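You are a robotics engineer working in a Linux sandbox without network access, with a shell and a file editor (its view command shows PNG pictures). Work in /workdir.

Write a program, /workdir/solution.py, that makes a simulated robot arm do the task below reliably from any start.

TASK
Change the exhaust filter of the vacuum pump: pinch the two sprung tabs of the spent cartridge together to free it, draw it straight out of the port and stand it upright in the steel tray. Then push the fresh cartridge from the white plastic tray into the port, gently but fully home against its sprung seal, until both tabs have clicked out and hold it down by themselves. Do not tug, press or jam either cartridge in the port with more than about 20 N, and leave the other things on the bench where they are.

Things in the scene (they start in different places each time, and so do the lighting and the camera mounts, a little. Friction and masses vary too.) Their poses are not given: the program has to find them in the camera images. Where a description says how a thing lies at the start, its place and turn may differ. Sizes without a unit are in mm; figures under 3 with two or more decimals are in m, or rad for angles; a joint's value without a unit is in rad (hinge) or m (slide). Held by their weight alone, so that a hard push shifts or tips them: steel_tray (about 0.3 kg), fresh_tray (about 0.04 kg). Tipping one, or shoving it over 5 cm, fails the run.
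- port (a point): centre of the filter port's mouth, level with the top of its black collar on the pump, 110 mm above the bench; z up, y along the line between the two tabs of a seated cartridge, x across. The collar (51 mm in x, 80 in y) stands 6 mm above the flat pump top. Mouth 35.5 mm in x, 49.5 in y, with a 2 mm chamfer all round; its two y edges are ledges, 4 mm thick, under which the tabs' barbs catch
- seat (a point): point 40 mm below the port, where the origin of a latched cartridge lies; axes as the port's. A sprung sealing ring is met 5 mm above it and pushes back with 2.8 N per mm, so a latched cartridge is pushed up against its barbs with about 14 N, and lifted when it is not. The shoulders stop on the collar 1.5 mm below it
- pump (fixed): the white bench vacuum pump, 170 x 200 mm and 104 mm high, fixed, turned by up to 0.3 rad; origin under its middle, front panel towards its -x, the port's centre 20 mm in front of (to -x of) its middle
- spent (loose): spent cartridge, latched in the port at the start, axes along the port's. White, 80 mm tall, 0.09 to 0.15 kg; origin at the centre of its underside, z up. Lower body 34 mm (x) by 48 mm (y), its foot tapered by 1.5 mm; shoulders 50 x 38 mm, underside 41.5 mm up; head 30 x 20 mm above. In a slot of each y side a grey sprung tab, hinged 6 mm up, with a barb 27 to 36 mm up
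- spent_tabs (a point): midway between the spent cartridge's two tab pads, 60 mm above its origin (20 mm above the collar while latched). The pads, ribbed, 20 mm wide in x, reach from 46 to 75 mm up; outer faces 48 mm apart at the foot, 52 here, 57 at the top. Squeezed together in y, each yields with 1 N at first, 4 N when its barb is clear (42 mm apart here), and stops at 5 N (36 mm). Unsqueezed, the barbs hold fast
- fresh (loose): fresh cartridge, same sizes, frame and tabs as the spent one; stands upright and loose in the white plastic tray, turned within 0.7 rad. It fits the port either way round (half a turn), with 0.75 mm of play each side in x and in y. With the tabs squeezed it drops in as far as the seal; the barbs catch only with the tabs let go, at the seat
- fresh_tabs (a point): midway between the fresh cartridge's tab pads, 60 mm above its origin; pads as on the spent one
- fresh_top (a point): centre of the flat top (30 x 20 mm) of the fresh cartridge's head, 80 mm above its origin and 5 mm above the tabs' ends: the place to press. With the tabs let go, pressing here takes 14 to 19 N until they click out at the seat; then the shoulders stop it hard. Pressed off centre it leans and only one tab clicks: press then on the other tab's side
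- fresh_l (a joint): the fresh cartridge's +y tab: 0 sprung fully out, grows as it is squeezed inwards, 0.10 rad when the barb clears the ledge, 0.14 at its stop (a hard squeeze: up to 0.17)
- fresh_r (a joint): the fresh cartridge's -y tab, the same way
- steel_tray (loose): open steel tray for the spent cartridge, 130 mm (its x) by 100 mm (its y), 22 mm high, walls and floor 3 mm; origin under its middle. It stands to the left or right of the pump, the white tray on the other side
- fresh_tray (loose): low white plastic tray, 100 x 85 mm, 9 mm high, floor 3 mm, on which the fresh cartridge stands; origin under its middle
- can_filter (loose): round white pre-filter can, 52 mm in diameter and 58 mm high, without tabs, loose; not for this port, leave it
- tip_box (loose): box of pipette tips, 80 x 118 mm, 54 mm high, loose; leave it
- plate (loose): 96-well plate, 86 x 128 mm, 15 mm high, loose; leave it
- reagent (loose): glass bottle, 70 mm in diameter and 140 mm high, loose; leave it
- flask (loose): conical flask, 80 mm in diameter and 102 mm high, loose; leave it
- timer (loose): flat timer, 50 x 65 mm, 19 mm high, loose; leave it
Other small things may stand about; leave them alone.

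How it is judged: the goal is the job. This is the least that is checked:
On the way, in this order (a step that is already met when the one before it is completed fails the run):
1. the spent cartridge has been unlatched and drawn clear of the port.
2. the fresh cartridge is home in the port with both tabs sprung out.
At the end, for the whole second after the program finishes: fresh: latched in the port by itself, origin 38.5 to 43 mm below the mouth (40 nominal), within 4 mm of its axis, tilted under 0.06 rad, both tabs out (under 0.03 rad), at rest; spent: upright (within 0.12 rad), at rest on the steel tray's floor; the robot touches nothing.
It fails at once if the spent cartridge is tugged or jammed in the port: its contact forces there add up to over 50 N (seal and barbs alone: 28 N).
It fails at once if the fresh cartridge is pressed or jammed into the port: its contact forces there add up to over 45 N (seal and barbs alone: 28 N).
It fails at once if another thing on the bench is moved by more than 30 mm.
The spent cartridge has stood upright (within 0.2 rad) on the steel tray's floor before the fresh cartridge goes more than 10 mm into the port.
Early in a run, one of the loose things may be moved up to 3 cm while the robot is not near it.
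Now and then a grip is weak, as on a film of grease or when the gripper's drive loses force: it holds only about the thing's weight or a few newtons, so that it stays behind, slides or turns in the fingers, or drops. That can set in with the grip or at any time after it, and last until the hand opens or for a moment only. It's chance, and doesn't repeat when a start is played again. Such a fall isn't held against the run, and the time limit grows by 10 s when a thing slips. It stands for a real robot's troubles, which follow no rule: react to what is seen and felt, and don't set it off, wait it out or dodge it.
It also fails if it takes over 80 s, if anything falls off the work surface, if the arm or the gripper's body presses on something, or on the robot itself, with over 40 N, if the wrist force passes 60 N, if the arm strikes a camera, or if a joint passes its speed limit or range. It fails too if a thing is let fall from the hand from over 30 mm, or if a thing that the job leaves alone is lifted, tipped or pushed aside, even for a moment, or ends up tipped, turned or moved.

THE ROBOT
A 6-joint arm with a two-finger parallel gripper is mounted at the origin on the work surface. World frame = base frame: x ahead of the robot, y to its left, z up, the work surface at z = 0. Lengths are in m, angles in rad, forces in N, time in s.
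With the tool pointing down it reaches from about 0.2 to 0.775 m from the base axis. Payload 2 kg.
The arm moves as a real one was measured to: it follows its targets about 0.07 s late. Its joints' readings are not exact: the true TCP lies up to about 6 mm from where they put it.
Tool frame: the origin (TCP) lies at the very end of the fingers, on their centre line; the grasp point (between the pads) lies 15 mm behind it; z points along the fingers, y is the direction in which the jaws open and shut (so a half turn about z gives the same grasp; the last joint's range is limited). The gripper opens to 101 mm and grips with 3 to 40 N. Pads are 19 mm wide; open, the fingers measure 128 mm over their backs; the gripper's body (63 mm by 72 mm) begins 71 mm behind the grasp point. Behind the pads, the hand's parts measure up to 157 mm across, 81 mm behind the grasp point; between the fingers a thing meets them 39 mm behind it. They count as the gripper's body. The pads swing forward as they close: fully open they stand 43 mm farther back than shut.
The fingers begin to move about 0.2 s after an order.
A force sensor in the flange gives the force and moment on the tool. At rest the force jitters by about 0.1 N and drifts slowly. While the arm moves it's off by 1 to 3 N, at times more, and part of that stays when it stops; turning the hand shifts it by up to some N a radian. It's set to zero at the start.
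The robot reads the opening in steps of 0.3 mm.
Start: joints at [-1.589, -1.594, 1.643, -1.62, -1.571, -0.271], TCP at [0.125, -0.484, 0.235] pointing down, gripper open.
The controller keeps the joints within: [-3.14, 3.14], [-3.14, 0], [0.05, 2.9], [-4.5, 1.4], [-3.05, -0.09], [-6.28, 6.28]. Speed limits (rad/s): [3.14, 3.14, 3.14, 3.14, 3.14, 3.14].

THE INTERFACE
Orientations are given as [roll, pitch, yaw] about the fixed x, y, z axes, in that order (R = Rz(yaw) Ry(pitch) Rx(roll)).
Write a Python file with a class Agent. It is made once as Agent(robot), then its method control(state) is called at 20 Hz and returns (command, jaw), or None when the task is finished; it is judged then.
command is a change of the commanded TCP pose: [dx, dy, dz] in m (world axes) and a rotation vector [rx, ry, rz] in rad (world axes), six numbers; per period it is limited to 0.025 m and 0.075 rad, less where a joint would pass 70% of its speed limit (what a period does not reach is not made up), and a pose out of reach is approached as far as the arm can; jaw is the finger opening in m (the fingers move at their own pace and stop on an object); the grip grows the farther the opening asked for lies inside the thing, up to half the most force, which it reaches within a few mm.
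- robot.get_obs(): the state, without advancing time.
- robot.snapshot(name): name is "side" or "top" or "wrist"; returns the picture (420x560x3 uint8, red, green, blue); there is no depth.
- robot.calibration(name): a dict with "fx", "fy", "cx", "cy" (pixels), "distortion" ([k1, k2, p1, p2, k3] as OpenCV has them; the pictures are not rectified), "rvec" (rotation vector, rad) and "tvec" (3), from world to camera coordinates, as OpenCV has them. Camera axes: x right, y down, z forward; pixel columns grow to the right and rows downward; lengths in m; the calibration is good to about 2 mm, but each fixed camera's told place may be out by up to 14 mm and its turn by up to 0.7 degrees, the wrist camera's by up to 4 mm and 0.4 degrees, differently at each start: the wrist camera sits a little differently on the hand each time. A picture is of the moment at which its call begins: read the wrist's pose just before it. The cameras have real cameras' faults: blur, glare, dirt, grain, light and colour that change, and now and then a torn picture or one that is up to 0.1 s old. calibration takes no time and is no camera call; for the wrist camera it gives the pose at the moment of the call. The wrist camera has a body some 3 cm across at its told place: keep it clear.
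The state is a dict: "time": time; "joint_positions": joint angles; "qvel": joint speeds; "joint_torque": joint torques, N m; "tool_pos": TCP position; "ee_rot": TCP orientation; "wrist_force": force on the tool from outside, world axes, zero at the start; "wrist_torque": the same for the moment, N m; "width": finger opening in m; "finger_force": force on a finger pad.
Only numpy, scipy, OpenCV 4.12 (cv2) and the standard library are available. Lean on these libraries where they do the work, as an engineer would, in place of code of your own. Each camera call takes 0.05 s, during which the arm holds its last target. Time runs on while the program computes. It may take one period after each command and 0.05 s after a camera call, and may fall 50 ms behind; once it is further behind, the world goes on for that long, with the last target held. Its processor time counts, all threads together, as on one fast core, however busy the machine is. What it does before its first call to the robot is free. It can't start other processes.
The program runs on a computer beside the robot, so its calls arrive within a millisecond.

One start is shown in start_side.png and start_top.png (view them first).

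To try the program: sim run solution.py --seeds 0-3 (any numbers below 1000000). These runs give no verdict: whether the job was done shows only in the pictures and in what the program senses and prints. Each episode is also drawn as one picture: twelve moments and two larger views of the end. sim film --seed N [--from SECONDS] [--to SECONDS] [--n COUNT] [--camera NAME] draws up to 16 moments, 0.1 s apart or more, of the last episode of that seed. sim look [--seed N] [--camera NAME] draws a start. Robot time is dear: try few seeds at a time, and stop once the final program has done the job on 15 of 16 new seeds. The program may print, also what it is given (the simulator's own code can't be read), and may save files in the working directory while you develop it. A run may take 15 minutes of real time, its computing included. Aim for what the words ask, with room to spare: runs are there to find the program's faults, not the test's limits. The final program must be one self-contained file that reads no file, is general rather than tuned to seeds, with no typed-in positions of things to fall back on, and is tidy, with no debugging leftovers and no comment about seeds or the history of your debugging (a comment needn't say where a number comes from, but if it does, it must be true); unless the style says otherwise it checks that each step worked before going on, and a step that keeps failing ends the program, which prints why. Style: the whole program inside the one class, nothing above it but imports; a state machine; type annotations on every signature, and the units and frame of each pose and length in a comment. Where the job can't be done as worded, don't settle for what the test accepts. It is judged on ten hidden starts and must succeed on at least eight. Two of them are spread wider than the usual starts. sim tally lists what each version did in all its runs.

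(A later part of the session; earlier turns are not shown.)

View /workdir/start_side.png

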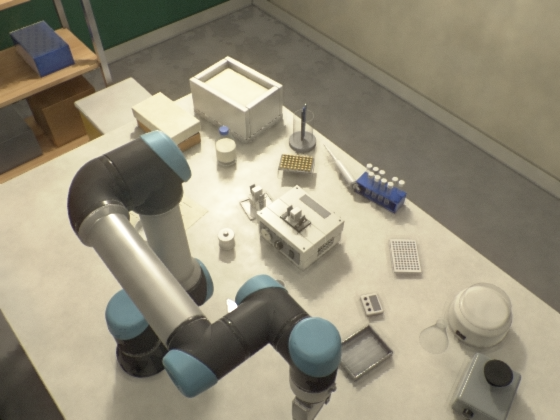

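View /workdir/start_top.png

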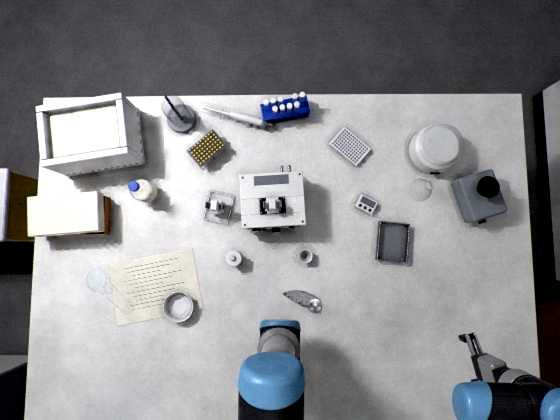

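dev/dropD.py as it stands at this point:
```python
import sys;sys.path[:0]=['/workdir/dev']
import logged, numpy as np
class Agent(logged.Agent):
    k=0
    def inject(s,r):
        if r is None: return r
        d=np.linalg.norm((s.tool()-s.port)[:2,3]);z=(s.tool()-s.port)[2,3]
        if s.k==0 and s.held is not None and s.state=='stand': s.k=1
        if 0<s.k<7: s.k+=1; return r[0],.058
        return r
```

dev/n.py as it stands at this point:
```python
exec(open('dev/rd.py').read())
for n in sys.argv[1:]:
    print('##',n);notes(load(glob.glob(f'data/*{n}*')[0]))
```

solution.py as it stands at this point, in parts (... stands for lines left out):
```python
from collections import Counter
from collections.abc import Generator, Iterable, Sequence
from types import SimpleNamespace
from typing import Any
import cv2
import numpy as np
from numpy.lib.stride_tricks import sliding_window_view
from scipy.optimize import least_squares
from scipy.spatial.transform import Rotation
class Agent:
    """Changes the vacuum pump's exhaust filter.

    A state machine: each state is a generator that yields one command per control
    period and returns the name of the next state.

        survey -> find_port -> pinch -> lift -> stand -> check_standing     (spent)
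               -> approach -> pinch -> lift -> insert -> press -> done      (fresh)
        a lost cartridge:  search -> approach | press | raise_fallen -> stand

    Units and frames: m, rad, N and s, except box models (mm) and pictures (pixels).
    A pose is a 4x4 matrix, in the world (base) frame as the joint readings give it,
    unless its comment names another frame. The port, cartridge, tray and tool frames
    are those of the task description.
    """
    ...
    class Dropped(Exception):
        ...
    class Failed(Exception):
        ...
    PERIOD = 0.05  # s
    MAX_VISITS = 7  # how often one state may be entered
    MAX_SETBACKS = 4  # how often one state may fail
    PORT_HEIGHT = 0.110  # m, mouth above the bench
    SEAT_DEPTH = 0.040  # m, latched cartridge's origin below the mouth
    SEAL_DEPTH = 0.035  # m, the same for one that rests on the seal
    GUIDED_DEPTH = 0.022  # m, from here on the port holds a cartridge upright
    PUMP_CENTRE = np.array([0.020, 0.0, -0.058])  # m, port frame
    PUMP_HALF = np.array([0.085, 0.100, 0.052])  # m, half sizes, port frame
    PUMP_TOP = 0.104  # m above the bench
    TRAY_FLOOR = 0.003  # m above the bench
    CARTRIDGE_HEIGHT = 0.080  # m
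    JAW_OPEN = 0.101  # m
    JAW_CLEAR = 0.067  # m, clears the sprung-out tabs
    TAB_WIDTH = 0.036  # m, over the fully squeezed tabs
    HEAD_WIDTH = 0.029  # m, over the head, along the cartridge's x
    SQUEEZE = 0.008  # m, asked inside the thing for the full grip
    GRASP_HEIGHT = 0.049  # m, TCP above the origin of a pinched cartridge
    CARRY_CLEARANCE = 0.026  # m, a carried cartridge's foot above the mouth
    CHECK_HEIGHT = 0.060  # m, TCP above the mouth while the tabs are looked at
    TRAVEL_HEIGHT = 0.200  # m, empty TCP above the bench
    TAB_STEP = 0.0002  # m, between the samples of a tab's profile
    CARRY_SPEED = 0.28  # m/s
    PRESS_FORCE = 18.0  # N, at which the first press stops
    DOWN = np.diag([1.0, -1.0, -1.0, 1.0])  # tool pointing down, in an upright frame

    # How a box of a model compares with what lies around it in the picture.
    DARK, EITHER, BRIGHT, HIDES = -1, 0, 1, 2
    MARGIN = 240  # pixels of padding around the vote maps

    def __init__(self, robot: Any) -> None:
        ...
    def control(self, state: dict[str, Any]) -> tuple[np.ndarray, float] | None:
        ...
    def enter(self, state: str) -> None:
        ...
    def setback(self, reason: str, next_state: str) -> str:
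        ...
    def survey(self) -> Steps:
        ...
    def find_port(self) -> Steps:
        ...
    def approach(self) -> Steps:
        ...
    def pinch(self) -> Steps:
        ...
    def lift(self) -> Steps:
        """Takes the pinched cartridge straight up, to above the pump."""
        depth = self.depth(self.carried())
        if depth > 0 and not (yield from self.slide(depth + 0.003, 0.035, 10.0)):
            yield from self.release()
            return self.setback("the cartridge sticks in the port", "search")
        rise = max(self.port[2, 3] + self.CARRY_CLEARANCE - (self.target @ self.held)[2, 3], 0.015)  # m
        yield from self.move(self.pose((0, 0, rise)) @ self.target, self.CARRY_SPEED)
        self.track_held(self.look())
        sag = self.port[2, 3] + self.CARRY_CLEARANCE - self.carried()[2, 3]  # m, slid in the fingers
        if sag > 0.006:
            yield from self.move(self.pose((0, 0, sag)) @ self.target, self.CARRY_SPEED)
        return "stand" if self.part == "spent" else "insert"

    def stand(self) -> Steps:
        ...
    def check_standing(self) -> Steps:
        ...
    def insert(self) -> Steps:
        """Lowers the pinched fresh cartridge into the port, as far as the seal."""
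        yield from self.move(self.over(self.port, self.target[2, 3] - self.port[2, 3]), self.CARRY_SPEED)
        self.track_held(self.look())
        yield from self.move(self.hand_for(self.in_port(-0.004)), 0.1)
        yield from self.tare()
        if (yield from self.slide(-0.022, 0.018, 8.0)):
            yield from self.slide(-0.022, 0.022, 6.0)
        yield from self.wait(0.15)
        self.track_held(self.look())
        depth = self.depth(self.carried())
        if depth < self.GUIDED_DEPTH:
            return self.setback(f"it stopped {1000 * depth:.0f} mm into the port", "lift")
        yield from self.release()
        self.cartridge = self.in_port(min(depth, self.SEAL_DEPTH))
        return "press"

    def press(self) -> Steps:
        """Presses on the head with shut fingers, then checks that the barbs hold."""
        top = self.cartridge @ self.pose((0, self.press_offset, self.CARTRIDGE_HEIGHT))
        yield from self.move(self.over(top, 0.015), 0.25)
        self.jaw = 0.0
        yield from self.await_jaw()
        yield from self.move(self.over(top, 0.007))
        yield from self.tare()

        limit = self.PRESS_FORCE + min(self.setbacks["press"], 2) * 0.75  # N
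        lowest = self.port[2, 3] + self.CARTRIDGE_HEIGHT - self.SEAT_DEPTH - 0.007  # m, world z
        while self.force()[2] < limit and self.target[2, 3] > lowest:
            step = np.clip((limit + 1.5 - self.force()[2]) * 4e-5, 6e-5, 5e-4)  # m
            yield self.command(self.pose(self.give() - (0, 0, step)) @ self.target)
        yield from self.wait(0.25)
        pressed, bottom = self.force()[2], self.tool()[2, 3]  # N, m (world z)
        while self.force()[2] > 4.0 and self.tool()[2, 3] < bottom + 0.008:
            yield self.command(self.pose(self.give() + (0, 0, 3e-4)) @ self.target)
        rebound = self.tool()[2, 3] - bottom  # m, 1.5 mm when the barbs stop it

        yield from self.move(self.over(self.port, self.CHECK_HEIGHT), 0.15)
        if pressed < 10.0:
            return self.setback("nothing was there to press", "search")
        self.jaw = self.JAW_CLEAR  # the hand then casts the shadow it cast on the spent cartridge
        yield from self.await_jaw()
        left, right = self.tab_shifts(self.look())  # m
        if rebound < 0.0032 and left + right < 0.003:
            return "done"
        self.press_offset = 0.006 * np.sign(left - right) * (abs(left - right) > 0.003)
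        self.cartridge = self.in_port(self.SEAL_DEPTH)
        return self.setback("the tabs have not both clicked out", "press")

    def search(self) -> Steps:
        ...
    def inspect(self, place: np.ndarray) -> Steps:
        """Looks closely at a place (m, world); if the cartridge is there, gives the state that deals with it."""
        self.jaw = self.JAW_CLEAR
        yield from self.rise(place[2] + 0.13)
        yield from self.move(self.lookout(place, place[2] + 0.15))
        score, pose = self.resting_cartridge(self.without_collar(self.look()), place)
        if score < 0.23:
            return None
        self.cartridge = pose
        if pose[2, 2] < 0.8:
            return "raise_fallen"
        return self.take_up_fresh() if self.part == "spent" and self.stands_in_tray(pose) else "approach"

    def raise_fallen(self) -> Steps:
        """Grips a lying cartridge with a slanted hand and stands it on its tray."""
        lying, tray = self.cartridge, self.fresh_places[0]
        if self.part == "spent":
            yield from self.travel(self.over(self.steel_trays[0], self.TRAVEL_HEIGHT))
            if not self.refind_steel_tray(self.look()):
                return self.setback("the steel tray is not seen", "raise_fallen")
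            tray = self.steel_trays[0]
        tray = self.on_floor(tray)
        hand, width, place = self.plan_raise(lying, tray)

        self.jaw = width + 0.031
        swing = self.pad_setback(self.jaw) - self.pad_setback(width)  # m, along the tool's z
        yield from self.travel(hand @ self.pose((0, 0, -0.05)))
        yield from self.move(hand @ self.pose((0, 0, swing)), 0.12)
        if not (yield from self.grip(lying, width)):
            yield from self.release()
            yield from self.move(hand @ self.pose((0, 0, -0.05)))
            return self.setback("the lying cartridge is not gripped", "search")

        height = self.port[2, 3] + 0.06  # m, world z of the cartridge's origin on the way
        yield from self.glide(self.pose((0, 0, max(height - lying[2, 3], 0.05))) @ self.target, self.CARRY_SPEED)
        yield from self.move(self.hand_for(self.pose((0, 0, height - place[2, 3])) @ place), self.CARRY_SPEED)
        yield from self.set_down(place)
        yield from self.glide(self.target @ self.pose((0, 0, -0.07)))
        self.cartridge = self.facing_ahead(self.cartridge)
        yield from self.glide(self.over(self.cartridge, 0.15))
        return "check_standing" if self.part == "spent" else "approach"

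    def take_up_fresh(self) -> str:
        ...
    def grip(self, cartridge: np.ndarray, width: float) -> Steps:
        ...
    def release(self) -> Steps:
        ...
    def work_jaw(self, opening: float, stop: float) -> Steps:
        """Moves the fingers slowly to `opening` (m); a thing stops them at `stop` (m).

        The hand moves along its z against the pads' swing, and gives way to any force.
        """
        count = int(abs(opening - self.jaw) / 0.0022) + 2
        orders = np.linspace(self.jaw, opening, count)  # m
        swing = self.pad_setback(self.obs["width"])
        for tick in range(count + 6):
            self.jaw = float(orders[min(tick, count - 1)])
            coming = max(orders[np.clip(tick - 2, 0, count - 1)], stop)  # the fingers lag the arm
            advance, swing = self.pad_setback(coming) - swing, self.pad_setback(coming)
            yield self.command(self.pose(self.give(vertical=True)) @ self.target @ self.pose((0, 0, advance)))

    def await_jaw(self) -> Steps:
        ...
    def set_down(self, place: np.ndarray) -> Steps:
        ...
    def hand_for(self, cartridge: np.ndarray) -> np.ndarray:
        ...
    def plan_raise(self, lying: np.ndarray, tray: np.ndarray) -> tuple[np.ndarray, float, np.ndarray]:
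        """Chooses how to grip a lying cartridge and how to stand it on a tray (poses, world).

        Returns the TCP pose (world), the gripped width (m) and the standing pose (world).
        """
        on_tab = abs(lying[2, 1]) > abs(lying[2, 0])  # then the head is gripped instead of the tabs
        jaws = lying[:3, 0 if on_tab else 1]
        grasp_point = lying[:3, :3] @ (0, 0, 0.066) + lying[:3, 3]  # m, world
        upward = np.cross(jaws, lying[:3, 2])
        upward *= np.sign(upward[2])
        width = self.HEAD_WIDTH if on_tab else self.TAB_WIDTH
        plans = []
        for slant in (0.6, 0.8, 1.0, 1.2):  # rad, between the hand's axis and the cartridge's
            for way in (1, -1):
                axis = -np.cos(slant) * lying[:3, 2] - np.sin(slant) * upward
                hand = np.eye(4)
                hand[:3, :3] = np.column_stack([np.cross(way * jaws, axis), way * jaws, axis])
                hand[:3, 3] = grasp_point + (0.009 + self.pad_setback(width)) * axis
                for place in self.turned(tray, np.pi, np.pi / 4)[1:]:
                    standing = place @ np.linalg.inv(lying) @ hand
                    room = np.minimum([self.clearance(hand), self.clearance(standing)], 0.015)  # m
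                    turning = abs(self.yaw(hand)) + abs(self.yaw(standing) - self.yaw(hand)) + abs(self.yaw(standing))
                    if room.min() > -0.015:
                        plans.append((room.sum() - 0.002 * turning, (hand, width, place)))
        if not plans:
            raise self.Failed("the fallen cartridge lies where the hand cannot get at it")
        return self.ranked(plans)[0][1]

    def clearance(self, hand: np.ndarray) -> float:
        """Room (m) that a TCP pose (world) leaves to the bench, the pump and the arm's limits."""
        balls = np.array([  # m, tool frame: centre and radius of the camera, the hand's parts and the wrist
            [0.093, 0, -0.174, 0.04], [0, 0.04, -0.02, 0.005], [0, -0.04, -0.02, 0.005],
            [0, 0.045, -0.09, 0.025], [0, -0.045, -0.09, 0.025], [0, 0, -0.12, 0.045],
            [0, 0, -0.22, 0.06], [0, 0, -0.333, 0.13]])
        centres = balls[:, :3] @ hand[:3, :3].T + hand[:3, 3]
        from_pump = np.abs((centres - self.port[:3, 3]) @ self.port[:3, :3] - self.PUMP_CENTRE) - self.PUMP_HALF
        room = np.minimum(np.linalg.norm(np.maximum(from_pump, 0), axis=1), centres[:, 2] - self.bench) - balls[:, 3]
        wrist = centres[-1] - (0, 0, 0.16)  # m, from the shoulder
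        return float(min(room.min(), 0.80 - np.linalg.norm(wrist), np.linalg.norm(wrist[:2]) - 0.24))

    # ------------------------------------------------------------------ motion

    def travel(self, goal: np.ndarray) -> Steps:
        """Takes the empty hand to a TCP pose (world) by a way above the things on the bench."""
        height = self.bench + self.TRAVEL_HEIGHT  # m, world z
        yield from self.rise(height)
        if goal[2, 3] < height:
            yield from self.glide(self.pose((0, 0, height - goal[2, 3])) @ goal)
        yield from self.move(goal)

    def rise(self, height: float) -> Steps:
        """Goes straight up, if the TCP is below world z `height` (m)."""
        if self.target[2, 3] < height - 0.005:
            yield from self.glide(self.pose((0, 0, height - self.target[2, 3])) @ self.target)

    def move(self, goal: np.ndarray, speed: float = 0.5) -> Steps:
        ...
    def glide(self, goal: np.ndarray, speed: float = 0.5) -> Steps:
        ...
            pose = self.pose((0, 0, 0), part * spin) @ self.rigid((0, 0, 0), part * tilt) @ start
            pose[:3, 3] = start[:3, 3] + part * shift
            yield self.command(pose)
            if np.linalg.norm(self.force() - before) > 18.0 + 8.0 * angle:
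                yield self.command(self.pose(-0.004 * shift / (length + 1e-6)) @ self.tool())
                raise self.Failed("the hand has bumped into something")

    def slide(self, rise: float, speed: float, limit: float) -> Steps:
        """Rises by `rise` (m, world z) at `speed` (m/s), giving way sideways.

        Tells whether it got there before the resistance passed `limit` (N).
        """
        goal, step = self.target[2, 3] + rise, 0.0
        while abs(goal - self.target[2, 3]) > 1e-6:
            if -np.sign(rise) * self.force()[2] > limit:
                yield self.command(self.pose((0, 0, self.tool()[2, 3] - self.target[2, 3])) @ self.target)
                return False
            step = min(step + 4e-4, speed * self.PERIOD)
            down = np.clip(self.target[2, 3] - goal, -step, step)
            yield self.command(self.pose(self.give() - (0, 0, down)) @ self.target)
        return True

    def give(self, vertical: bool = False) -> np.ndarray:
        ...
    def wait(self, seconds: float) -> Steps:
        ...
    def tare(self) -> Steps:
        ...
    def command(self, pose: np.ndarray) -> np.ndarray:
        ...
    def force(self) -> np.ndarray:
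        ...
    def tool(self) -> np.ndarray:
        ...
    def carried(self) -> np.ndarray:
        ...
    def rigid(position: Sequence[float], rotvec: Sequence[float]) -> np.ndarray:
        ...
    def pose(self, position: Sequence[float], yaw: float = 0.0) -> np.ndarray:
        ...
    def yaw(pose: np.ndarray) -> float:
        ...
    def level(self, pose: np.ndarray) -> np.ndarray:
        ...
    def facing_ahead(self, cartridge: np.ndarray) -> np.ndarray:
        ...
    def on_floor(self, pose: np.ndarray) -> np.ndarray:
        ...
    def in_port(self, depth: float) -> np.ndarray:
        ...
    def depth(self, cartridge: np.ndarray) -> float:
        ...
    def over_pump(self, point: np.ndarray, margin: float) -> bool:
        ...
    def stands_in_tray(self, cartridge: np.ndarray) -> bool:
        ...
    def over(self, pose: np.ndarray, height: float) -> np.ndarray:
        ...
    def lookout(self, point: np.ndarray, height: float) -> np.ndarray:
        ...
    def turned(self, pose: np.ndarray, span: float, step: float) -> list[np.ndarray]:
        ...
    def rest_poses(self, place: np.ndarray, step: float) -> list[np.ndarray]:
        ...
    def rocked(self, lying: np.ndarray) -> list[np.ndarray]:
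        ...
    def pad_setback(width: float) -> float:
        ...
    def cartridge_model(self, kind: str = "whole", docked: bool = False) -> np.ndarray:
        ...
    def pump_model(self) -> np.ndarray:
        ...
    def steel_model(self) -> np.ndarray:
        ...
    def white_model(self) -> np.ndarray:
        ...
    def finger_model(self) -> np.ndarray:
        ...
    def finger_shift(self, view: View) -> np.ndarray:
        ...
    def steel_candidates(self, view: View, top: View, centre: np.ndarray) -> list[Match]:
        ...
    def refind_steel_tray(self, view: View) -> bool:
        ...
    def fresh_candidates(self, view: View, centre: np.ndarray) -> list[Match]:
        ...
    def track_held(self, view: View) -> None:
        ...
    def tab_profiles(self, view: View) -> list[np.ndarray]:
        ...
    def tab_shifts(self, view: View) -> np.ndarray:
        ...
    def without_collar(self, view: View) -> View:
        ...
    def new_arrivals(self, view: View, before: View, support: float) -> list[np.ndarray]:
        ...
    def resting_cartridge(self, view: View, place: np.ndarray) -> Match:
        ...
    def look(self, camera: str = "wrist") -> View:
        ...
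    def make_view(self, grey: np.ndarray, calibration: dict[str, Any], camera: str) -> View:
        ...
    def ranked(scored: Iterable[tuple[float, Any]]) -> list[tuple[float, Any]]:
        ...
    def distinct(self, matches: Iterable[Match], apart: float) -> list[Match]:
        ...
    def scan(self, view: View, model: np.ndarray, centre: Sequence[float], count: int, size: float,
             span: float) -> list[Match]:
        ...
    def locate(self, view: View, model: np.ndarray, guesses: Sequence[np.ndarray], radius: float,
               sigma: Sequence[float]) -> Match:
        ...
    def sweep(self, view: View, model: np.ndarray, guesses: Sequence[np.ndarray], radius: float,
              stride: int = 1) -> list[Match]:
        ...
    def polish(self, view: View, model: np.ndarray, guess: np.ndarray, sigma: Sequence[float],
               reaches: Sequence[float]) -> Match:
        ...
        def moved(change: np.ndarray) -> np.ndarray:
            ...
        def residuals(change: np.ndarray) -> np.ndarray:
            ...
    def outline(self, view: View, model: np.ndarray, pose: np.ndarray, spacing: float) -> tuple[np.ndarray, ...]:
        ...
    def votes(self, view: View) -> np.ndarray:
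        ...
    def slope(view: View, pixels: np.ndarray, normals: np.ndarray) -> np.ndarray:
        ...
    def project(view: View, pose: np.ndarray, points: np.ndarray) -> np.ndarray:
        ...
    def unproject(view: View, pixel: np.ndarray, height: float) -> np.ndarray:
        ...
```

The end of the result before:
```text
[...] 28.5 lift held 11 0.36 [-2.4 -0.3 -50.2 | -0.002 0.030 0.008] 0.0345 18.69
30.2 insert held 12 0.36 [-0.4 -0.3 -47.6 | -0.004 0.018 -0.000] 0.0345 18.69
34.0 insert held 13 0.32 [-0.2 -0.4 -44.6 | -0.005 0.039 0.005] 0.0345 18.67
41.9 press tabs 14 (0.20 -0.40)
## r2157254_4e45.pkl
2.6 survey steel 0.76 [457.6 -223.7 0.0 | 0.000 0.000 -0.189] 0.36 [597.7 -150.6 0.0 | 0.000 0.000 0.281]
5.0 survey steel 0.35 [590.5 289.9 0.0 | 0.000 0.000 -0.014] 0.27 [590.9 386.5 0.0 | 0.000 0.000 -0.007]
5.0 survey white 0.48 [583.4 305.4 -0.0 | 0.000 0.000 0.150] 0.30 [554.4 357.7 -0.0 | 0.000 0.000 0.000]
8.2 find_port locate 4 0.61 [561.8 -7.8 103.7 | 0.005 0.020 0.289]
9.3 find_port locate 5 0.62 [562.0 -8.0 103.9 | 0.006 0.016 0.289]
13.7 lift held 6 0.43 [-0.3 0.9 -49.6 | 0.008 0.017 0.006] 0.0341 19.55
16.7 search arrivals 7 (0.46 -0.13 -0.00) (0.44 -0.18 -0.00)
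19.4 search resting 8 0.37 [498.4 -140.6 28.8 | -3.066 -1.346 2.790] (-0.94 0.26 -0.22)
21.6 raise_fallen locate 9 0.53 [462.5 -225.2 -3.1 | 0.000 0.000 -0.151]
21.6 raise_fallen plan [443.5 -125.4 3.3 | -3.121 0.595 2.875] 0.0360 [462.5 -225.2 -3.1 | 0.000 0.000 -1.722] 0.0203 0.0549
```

```bash
cd /workdir; sim film --seed 35 --from 22 --to 27 --n 8 --camera wrist; python3 -c "
exec(open('dev/rd.py').read())
L=load(glob.glob('data/*4e45*')[0]);trace(L,24.5,28,2)
mont([view(L,8).image,view(L,7).image],2)
L=load(glob.glob('data/*4f5a*')[0]);trace(L,38,40.6,3)"
```

View /workdir/pics/film_18_35.png

```text
picture: /workdir/pics/part_1_35.png
24.53 raise_fa z194.50 tgt [ 420.33 -126.39  194.41] F [-5.94  2.32 -1.1 ] jaw 67.0 w 67.0 ff 0.0
24.63 raise_fa z194.33 tgt [ 419.3  -123.7   194.26] F [-6.2   2.26 -1.65] jaw 67.0 w 67.0 ff 0.0
24.73 raise_fa z194.18 tgt [ 418.43 -121.41  194.13] F [-6.85  2.3  -1.82] jaw 67.0 w 67.0 ff 0.0
24.83 raise_fa z194.08 tgt [ 417.73 -119.58  194.02] F [-6.4   2.1  -2.29] jaw 67.0 w 67.0 ff 0.0
24.93 raise_fa z194.00 tgt [ 417.21 -118.22  193.94] F [-6.85  2.09 -2.31] jaw 67.0 w 67.0 ff 0.0
25.03 raise_fa z193.94 tgt [ 416.89 -117.38  193.89] F [-6.26  1.67 -2.85] jaw 67.0 w 67.0 ff 0.0
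25.13 raise_fa z193.92 tgt [ 416.78 -117.09  193.88] F [-6.59  1.89 -2.3 ] jaw 67.0 w 67.0 ff 0.0
25.23 raise_fa z193.67 tgt [ 416.78 -117.09  185.61] F [-7.4   1.18 -1.2 ] jaw 67.0 w 67.0 ff 0.0
25.33 raise_fa z186.81 tgt [ 416.78 -117.09  164.3 ] F [-7.59  2.24 -0.43] jaw 67.0 w 67.0 ff 0.0
25.43 raise_fa z167.01 tgt [ 416.78 -117.09  135.16] F [-7.59  2.21 -1.11] jaw 67.0 w 67.0 ff 0.0
25.53 raise_fa z138.62 tgt [ 416.78 -117.09  103.4 ] F [-8.52  2.77 -1.99] jaw 67.0 w 67.0 ff 0.0
25.63 raise_fa z107.02 tgt [ 416.78 -117.09   74.26] F [-7.59  2.08 -3.67] jaw 67.0 w 67.0 ff 0.0
25.73 raise_fa z77.48 tgt [ 416.78 -117.09   52.95] F [-6.89  1.94 -2.54] jaw 67.0 w 67.0 ff 0.0
25.83 raise_fa z55.11 tgt [ 416.78 -117.09   44.68] F [-6.64  1.15 -3.43] jaw 67.0 w 67.0 ff 0.0
25.93 raise_fa z44.90 tgt [ 416.78 -117.09   44.68] F [-7.95  1.47 -4.33] jaw 67.0 w 67.0 ff 0.0
26.03 raise_fa z44.31 tgt [ 416.78 -117.09   44.68] F [-8.01  1.61 -2.08] jaw 67.0 w 67.0 ff 0.0
26.13 raise_fa z44.55 tgt [ 417.88 -117.44   42.98] F [-7.91  1.94 -1.88] jaw 67.0 w 67.0 ff 0.0
26.23 raise_fa z43.25 tgt [ 420.82 -118.35   38.43] F [-8.2   1.41 -1.53] jaw 67.0 w 67.0 ff 0.0
26.33 raise_fa z39.11 tgt [ 425.08 -119.68   31.83] F [-7.41  2.39 -2.56] jaw 67.0 w 67.0 ff 0.0
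26.43 raise_fa z32.72 tgt [ 430.13 -121.26   24.01] F [-8.2   2.16 -1.8 ] jaw 67.0 w 67.0 ff 0.0
26.53 raise_fa z24.99 tgt [ 435.44 -122.92   15.79] F [-6.65  1.48 -2.11] jaw 67.0 w 67.0 ff 0.0
26.63 raise_fa z16.74 tgt [ 440.49 -124.49    7.97] F [-7.34  1.41 -2.33] jaw 67.0 w 67.0 ff 0.0
26.73 raise_fa z9.04 tgt [ 437.91 -123.76   12.35] F [-11.91   4.94  15.68] jaw 67.0 w 67.0 ff 7.6
38.02 press z154.83 tgt [526.33  35.54 153.72] F [-0.65  0.55  1.39] jaw 0.0 w -0.0 ff 0.8
38.17 press z153.53 tgt [526.33  35.54 152.22] F [-0.71  1.28  3.11] jaw 0.0 w -0.0 ff 1.5
38.32 press z152.14 tgt [526.33  35.55 150.72] F [-0.94  1.4   4.31] jaw 0.0 w -0.0 ff 2.1
38.47 press z150.73 tgt [526.32  35.57 149.22] F [-0.2   1.31  5.51] jaw 0.0 w -0.0 ff 2.8
38.62 press z149.53 tgt [526.32  35.57 147.85] F [-0.42  1.23  9.19] jaw 0.0 w -0.0 ff 4.5
38.77 press z148.24 tgt [526.32  35.63 146.51] F [0.24 1.77 8.04] jaw 0.0 w -0.0 ff 4.2
38.92 press z147.14 tgt [526.32  35.63 145.41] F [-0.25  1.29 11.48] jaw 0.0 w -0.0 ff 5.7
39.07 press z146.24 tgt [526.32  35.64 144.52] F [ 0.02  1.63 12.45] jaw 0.0 w -0.0 ff 6.4
39.22 press z145.49 tgt [526.32  35.68 143.74] F [-0.23  1.71 13.54] jaw 0.0 w 0.0 ff 6.8
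39.37 press z144.88 tgt [526.31  35.71 143.18] F [-0.29  1.68 15.05] jaw 0.0 w -0.0 ff 7.7
39.52 press z144.45 tgt [526.31  35.73 142.81] F [-0.6   1.65 17.06] jaw 0.0 w -0.0 ff 8.4
39.67 press z144.19 tgt [526.29  35.75 142.57] F [-0.9   1.4  17.66] jaw 0.0 w -0.0 ff 8.8
39.82 press z144.13 tgt [526.29  35.75 142.57] F [-1.55  1.31 19.16] jaw 0.0 w 0.0 ff 9.5
39.97 press z144.13 tgt [526.28  35.76 142.87] F [-1.37  1.36 19.09] jaw 0.0 w 0.0 ff 9.5
40.12 press z144.49 tgt [526.28  35.77 143.77] F [-0.42  1.36 15.32] jaw 0.0 w 0.0 ff 7.7
40.27 press z145.25 tgt [526.28  35.8  144.67] F [ 0.76  1.69 13.03] jaw 0.0 w 0.0 ff 6.8
40.42 press z145.90 tgt [526.33  35.83 145.57] F [2.12 0.68 6.76] jaw 0.0 w 0.0 ff 3.9
40.57 press z146.34 tgt [526.71  32.33 149.59] F [ 1.26  1.61 -1.37] jaw 0.0 w -0.0 ff 0.0
```

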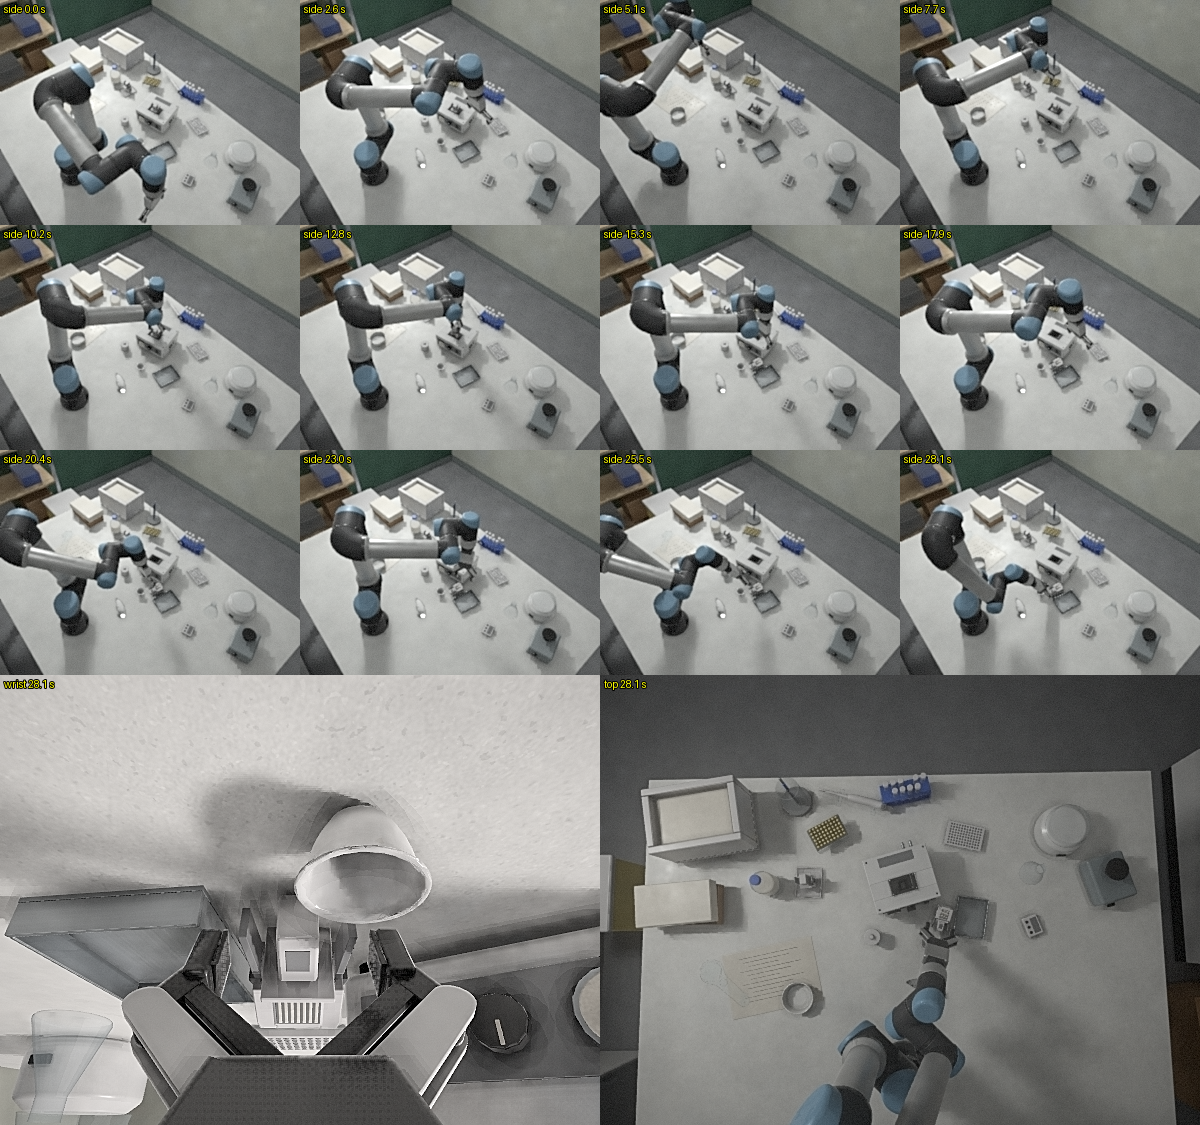

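```bash
cd /workdir; python3 - <<'E'
exec(open('dev/ed.py').read())
between("    def slide(self","    def wait(",'''    def slide(self, way: np.ndarray, length: float, speed: float, limit: float) -> Steps:
        """Moves `length` (m) along a direction (world) at `speed` (m/s), giving way sideways.

        Tells whether it got there before the resistance passed `limit` (N).
        """
        step = 0.0  # m
        while length > 1e-6:
            if -self.force() @ way > limit:
                yield self.command(self.pose(way * ((self.tool() - self.target)[:3, 3] @ way)) @ self.target)
                return False
            step = min(step + 4e-4, speed * self.PERIOD, length)
            length -= step
            yield self.command(self.pose(step * way + self.give(way)) @ self.target)
        return True

    def give(self, stiff: np.ndarray) -> np.ndarray:
        """A step (m, world) that yields to the force, except along `stiff` (a direction, world, or zero)."""
        force = self.force() - (self.force() @ stiff) * stiff  # N, world
        size = np.linalg.norm(force)
        return force / (size + 1e-9) * np.clip((size - 1.5) * 5e-5, 0, 3e-4)

''')
rep("self.give(vertical=True)","self.give(np.zeros(3))")
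rep("self.give() - (0, 0, step)","self.give(self.UP) - step * self.UP")
rep("self.give() + (0, 0, 3e-4)","self.give(self.UP) + 3e-4 * self.UP")
rep("self.slide(depth + 0.003","self.slide(self.UP, depth + 0.003")
rep("self.slide(-0.0","self.slide(-self.UP, 0.0")
rep("    DOWN = np.diag","    UP = np.array([0.0, 0.0, 1.0])  # direction, world\n    DOWN = np.diag")
between("        self.jaw = width + 0.031","        height = self.port[2, 3] + 0.06",'''        self.jaw = self.JAW_CLEAR if width == self.TAB_WIDTH else width + 0.018
        outside = hand @ self.pose((0, 0, -0.03))  # TCP pose, world
        yield from self.travel(outside)
        yield from self.tare()
        for opening in (self.jaw, width + 0.012):  # m; narrower fingers may pass what lies beside it
            if opening < self.jaw:
                yield from self.work_jaw(opening, 0.0)
            swing = self.pad_setback(opening) - self.pad_setback(width)  # m, along the tool's z
            left = (hand - self.target)[:3, 3] @ hand[:3, 2] + swing  # m
            if (yield from self.slide(hand[:3, 2], left, 0.025, 7.0)):
                break
        if not (yield from self.grip(lying, width)):
            yield from self.release()
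            yield from self.move(outside)
            return self.setback("the lying cartridge is not gripped", "search")

''')
save()
E
sim run dev/dropD.py --seeds 35;  python3 dev/n.py $(ls -tr data | tail -1)
```

```text
seed 35: stopped at 23.64 s: the arm or the gripper's body pressed on something with over 40 N (23.64 s, 5.52 s of it while the program computed)
  peaks (forces smoothed over 0.04 s; joint_speed as a share of its limit): {'wrist_N': 4.04, 'joint_speed': 0.61}
  printed:
    log /workdir/data/r2158108_ac79.pkl
    15.1 s, stand (spent): the cartridge slipped out of the fingers; going on with 'search'.
seed 35 drawn, picture: /workdir/pics/film_19_35.png
1 run
## r2158108_ac79.pkl
2.6 survey steel 0.76 [457.6 -223.7 0.0 | 0.000 0.000 -0.190] 0.37 [599.8 -149.9 0.0 | 0.000 0.000 0.283]
5.0 survey steel 0.34 [590.4 290.0 0.0 | 0.000 0.000 -0.012] 0.28 [590.8 386.4 0.0 | 0.000 0.000 -0.008]
5.0 survey white 0.48 [582.9 305.5 -0.0 | 0.000 0.000 0.150] 0.31 [553.8 357.8 -0.0 | 0.000 0.000 0.000]
8.5 find_port locate 4 0.61 [561.8 -7.8 103.9 | 0.005 0.019 0.289]
9.6 find_port locate 5 0.62 [561.9 -8.0 104.1 | 0.007 0.015 0.289]
14.0 lift held 6 0.43 [-0.2 0.9 -49.6 | 0.008 0.017 0.006] 0.0341 19.53
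17.0 search arrivals 7 (0.44 -0.23 -0.00) (0.43 -0.17 -0.00)
19.7 search resting 8 0.38 [474.4 -239.8 27.2 | 3.104 -1.387 2.901] (-0.95 0.27 -0.18)
```

```bash
cd /workdir; sim film --seed 35 --from 21 --to 23.7 --n 6 --camera side; python3 -c "
exec(open('dev/rd.py').read())
L=load(glob.glob('data/*ac79*')[0]);print(L['trace'][-1][1])
A.port=A.pose((.5619,-.008,.1041),.289);A.bench=-.006;P=L['fits'][-1][2][1]
p=A.plan_raise(P,A.pose((.4625,-.225,-.003),-.15));print(fmt(p),A.clearance(p[0]))
for n in ('4e45','9659','2889'):
  L=load(glob.glob(f'data/*{n}*')[0]);q=np.array([t[1]['joint_positions'] for t in L['trace'] if t[0]=='raise_fallen']);print(q.min(0),q.max(0))
"
```

View /workdir/pics/film_19_35.png

```text
picture: /workdir/pics/part_2_35.png
{'time': 19.6583, 'joint_positions': array([-1.  , -1.84,  2.14, -2.01, -1.36, -0.98]), 'qvel': array([-0., -0., -0., -0.,  0., -0.]), 'joint_torque': array([  0.01,  -9.9 , -21.84,  -2.6 ,   0.36,  -0.  ]), 'tool_pos': array([ 0.39, -0.23,  0.15]), 'ee_rot': array([-3.14, -0.25, -0.  ]), 'wrist_force': array([0.08, 1.76, 0.6 ]), 'wrist_torque': array([0.04, 0.42, 0.05]), 'finger_force': 0.0, 'width': 0.06699}
[420.8 -224.4 5.5 | -3.132 -0.755 -0.285] 0.0360 [462.5 -225.0 -3.0 | 0.000 0.000 -0.150] 0.01893418688026388
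[-0.83 -2.24  1.67 -3.26 -1.89 -3.62] [-0.41 -1.54  2.75 -1.64 -1.29 -0.53]
[ 0.09 -1.87  1.07 -2.3  -2.65  0.01] [ 0.79 -0.95  2.18 -1.06 -1.22  2.35]
[-0.02 -1.59  0.81 -4.11 -2.21 -1.22] [ 0.51 -0.82  2.47 -1.14 -1.24  0.29]
```

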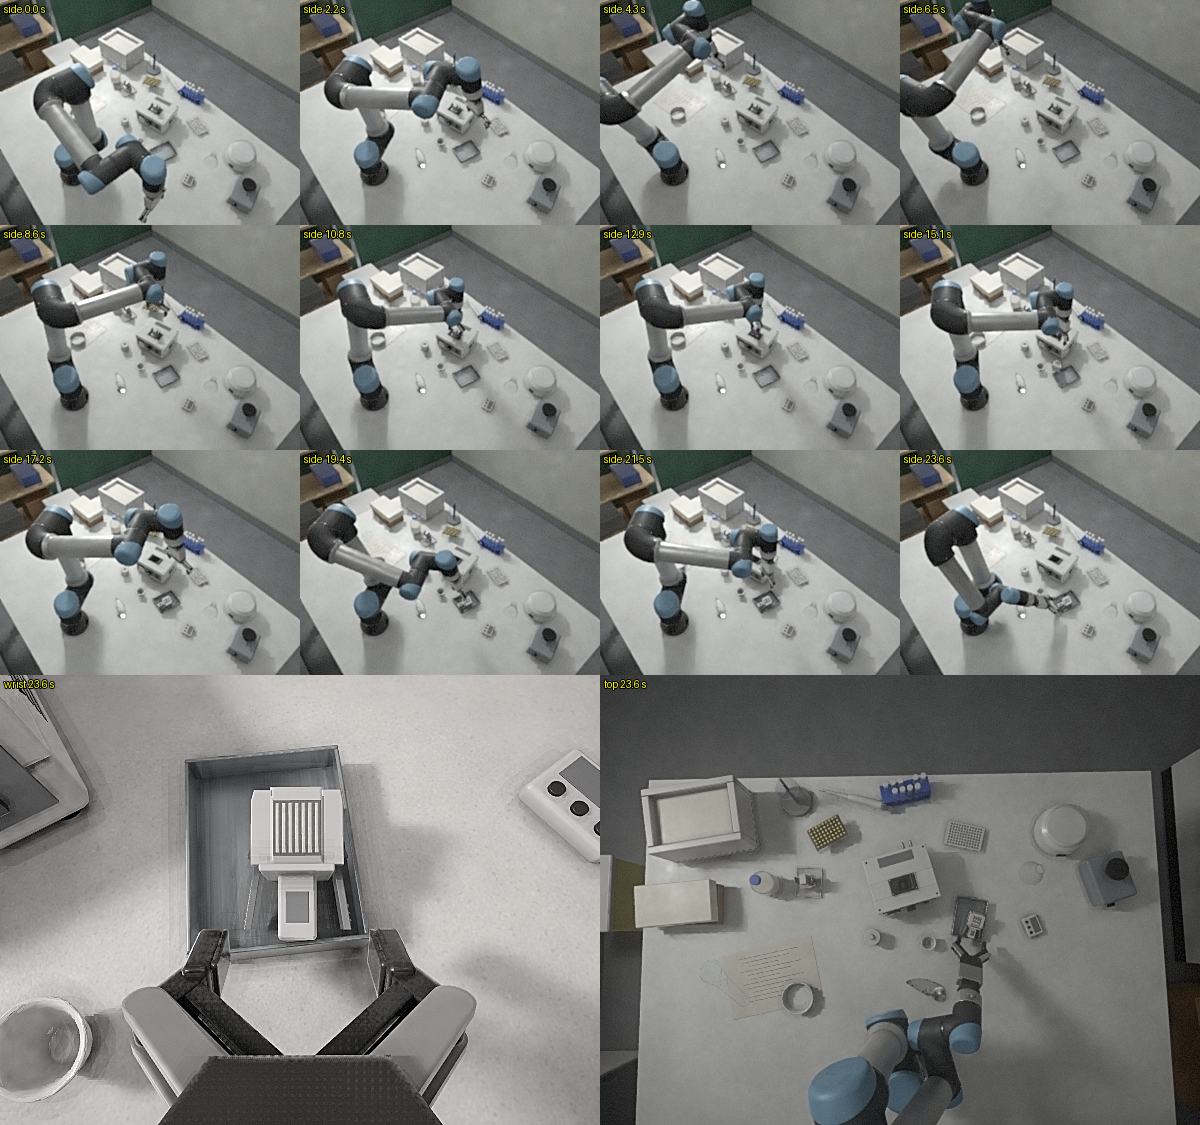

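```bash
cd /workdir; python3 - <<'E'
exec(open('dev/ed.py').read())
between("    def clearance(self","    # ------------------------------------------------------------------ motion",'''    def clearance(self, hand: np.ndarray) -> float:
        """Room (m) that a TCP pose (world) leaves to the bench, the pump and the arm's own shoulder and reach."""
        wrist = hand[:3, 3] - 0.333 * hand[:3, 2]  # m, world: where the last two axes meet
        heading = np.arctan2(wrist[1], wrist[0]) - np.arcsin(min(0.133 / np.linalg.norm(wrist[:2]), 1.0))  # rad
        outward = np.array([np.cos(heading), np.sin(heading), 0.0])  # the arm's plane, world
        link = np.cross(np.cross(self.UP, outward), hand[:3, 2])  # from the wrist to the forearm's end
        if np.linalg.norm(link) < 0.35:  # near the wrist's singular pose
            return -1.0
        forearm = wrist + 0.1 * link / np.linalg.norm(link)  # m, world
        ahead = forearm @ outward  # m
        stretch = np.hypot(ahead, forearm[2] - 0.163)  # m, from the shoulder

        balls = np.array([  # m, tool frame: centre and radius of the camera, the hand's parts and the wrist
            [0.093, 0, -0.174, 0.04], [0, 0.04, -0.025, 0.005], [0, -0.04, -0.025, 0.005],
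            [0, 0.045, -0.09, 0.025], [0, -0.045, -0.09, 0.025], [0, 0, -0.12, 0.045],
            [0, 0, -0.22, 0.06], [0, 0, -0.333, 0.075]])
        centres = np.vstack([balls[:, :3] @ hand[:3, :3].T + hand[:3, 3], forearm])  # m, world
        from_pump = np.abs((centres - self.port[:3, 3]) @ self.port[:3, :3] - self.PUMP_CENTRE) - self.PUMP_HALF
        room = np.minimum(np.linalg.norm(np.maximum(from_pump, 0), axis=1), centres[:, 2] - self.bench)
        return float(min((room - np.append(balls[:, 3], 0.085)).min(), 0.78 - stretch, ahead - 0.20))

''')
rep("(0.6, 0.8, 1.0, 1.2):","np.arange(0.5, 1.55, 0.125):")
between("                    turning = abs","        if not plans",'''                    turning = abs(self.yaw(hand)) + abs(self.yaw(standing) - self.yaw(hand)) + abs(self.yaw(standing))
                    leaning = np.sum(np.arccos([-hand[2, 2], -standing[2, 2]]) ** 2)  # upright passes more things
                    if room.min() > -0.005:
                        plans.append((room.sum() - 0.002 * turning - 0.015 * leaning, (hand, width, place)))
''')
save()
E
cat > dev/t15.py <<'E'
exec(open('dev/rd.py').read())
import time
A.port=A.pose((.5619,-.008,.1041),.289);A.bench=-.006
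for xy in ((.45,-.23),(.38,-.3),(.6,.3),(.45,.15)):
  line=''
  for P in A.rest_poses(np.array([*xy,-.005]),np.pi/4):
    if P[2,2]>.8: continue
    try: h,w,pl=A.plan_raise(P,A.pose((.46,.25*np.sign(xy[1]),-.003)));S=pl@np.linalg.inv(P)@h;line+=f' {np.arccos(-h[2,2]):.1f}/{np.arccos(-S[2,2]):.1f}'
    except A.Failed: line+=' X'
  print(xy,line)
L=load(glob.glob('data/*ac79*')[0]);P=L['fits'][-1][2][1];t=time.time();p=A.plan_raise(P,A.pose((.4625,-.225,-.003),-.15));print(fmt(p),fmt(p[2]@np.linalg.inv(P)@p[0]),time.time()-t)
E
python3 dev/t15.py; sim run dev/dropD.py --seeds 35,36;  python3 dev/n.py $(ls -tr data | tail -2) | grep -v survey
```

```text
(0.45, -0.23)  0.2/1.1 0.7/1.1 0.5/1.0 0.7/0.6 0.8/1.0 0.5/1.0 0.5/0.9 0.6/1.2 0.8/0.8 0.5/0.9 0.6/1.2 0.8/0.8 0.7/0.6 0.9/0.9 0.8/0.8 0.7/0.6 0.9/0.9 0.8/0.8 0.7/0.6 0.8/1.0 0.3/1.2 0.7/0.6 0.8/1.0 0.8/0.8
(0.38, -0.3)  0.5/0.9 0.8/1.0 0.4/1.1 0.7/0.6 0.9/0.9 0.5/1.0 0.4/1.0 0.3/1.5 0.8/0.8 0.6/0.8 0.7/1.1 0.8/0.8 0.7/0.6 0.9/0.9 0.8/0.8 0.7/0.6 0.9/0.9 0.8/0.8 0.7/0.6 0.8/1.0 0.4/1.1 0.7/0.6 0.8/1.0 0.8/0.8
(0.6, 0.3)  0.5/0.9 0.4/1.4 0.8/0.8 0.7/0.6 0.9/0.9 0.8/0.8 0.7/0.6 0.9/0.9 0.8/0.8 0.7/0.6 0.9/0.9 0.7/0.9 0.7/0.6 0.9/0.9 0.8/0.8 0.7/0.6 0.7/1.1 0.4/1.1 0.7/0.6 0.8/1.0 0.4/1.1 0.5/0.9 0.4/1.4 0.8/0.8
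(0.45, 0.15)  0.7/0.6 0.8/1.0 0.8/0.8 0.7/0.6 0.9/0.9 0.4/1.1 0.7/0.6 0.9/0.9 0.4/1.1 0.4/1.0 0.3/1.5 0.0/1.5 0.4/1.0 0.4/1.4 0.0/1.5 0.1/1.2 X 0.4/1.1 0.1/1.2 X 0.8/0.8 0.4/1.0 0.4/1.4 0.8/0.8
[416.8 -223.2 2.9 | 3.134 0.380 2.861] 0.0360 [462.5 -225.0 -3.0 | 0.000 0.000 -1.721] [464.4 -212.2 60.4 | 3.142 -1.375 1.421] 0.02519083023071289
seed 35: ran (62.5 s, 6.7 s of it while the program computed)
  peaks (forces smoothed over 0.04 s; joint_speed as a share of its limit): {'wrist_N': 19.93, 'joint_speed': 0.53}
  printed:
    log /workdir/data/r2158994_90ca.pkl
    15.1 s, stand (spent): the cartridge slipped out of the fingers; going on with 'search'.
    Filter changed: the fresh cartridge is latched, the spent one stands in the steel tray.
seed 36: ran (60.85 s, 10.6 s of it while the program computed)
  peaks (forces smoothed over 0.04 s; joint_speed as a share of its limit): {'wrist_N': 19.31, 'joint_speed': 0.52}
  printed:
    log /workdir/data/r2158997_8b2f.pkl
    14.8 s, stand (spent): the cartridge slipped out of the fingers; going on with 'search'.
    Filter changed: the fresh cartridge is latched, the spent one stands in the steel tray.
seed 35 drawn, picture: /workdir/pics/film_21_35.png
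seed 36 drawn, picture: /workdir/pics/film_21_36.png
2 run
## r2158994_90ca.pkl
8.4 find_port locate 4 0.61 [561.7 -7.8 104.0 | 0.005 0.019 0.289]
9.6 find_port locate 5 0.63 [561.9 -8.0 104.2 | 0.006 0.015 0.289]
14.0 lift held 6 0.42 [-0.2 0.9 -49.7 | 0.008 0.017 0.004] 0.0341 19.53
17.0 search arrivals 7 (0.46 -0.14 -0.00) (0.43 -0.17 -0.00)
19.8 search resting 8 0.38 [502.5 -149.0 28.5 | -3.088 -1.348 2.727] (-0.91 0.34 -0.22)
22.0 raise_fallen locate 9 0.49 [463.1 -222.9 -2.8 | 0.000 0.000 -0.166]
22.0 raise_fallen plan [447.2 -128.4 2.0 | -3.129 0.418 2.785] 0.0360 [463.1 -222.9 -2.8 | 0.000 0.000 -2.522] 0.0114 0.0448
39.7 check_standing locate 10 0.33 [457.8 -224.0 0.0 | 0.010 0.016 0.515]
42.8 approach locate 11 0.26 [587.7 302.3 -2.8 | 0.000 0.000 0.107]
43.9 approach locate 12 0.26 [587.6 301.7 -2.8 | 0.000 0.000 0.110]
47.5 lift held 13 0.38 [-1.2 0.5 -48.1 | 0.001 0.030 0.007] 0.0345 18.69
49.8 insert held 14 0.42 [-0.2 0.5 -48.8 | 0.001 0.013 0.006] 0.0345 18.69
53.5 insert held 15 0.38 [0.4 -0.4 -47.6 | -0.011 0.017 0.013] 0.0345 18.68
61.0 press tabs 16 (0.00 0.00)
## r2158997_8b2f.pkl
8.3 find_port locate 4 0.59 [546.8 -5.3 103.9 | 0.000 0.014 -0.039]
9.4 find_port locate 5 0.61 [546.3 -5.3 104.3 | 0.002 0.008 -0.039]
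13.7 lift held 6 0.45 [0.3 0.6 -48.5 | 0.008 0.015 0.002] 0.0341 19.53
16.7 search arrivals 7 (0.47 -0.06 -0.00) (0.47 -0.11 -0.00)
19.4 search resting 8 0.20 [465.3 -74.3 23.2 | 1.829 -0.016 3.020] (0.11 0.96 -0.25)
21.2 search resting 9 0.17 [502.2 -50.8 37.5 | -3.107 -1.160 -1.644] (-0.03 -0.92 -0.40)
23.5 search arrivals 10 (0.54 0.06 0.10) (0.55 -0.04 0.10)
26.4 search resting 11 0.29 [545.4 61.9 98.3 | 0.000 0.000 -0.162] (0.00 0.00 1.00)
28.2 approach locate 12 0.37 [545.2 60.6 98.3 | 0.000 0.000 -0.161]
29.3 approach locate 13 0.36 [544.9 60.4 98.3 | 0.000 0.000 -0.157]
32.6 lift held 14 0.44 [-2.0 -0.1 -50.8 | -0.013 0.019 -0.030] 0.0345 18.68
34.0 stand held 15 0.39 [-1.4 0.3 -48.6 | -0.001 0.022 0.005] 0.0345 18.67
34.0 stand locate 15 0.43 [543.6 189.2 -2.7 | 0.000 0.000 -0.032]
38.7 check_standing locate 16 0.29 [546.0 189.4 -0.3 | -0.000 0.001 -0.024]
41.5 approach locate 17 0.26 [492.7 -244.2 -2.7 | 0.000 0.000 0.535]
42.5 approach locate 18 0.28 [492.6 -244.5 -2.7 | 0.000 0.000 0.531]
46.1 lift held 19 0.36 [-1.0 0.4 -46.8 | 0.006 0.027 0.009] 0.0345 18.63
48.1 insert held 20 0.43 [0.4 0.5 -47.0 | 0.006 0.009 0.003] 0.0345 18.61
51.8 insert held 21 0.37 [-0.4 -0.3 -47.5 | -0.006 0.017 0.015] 0.0345 18.60
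59.4 press tabs 22 (0.00 0.00)
```

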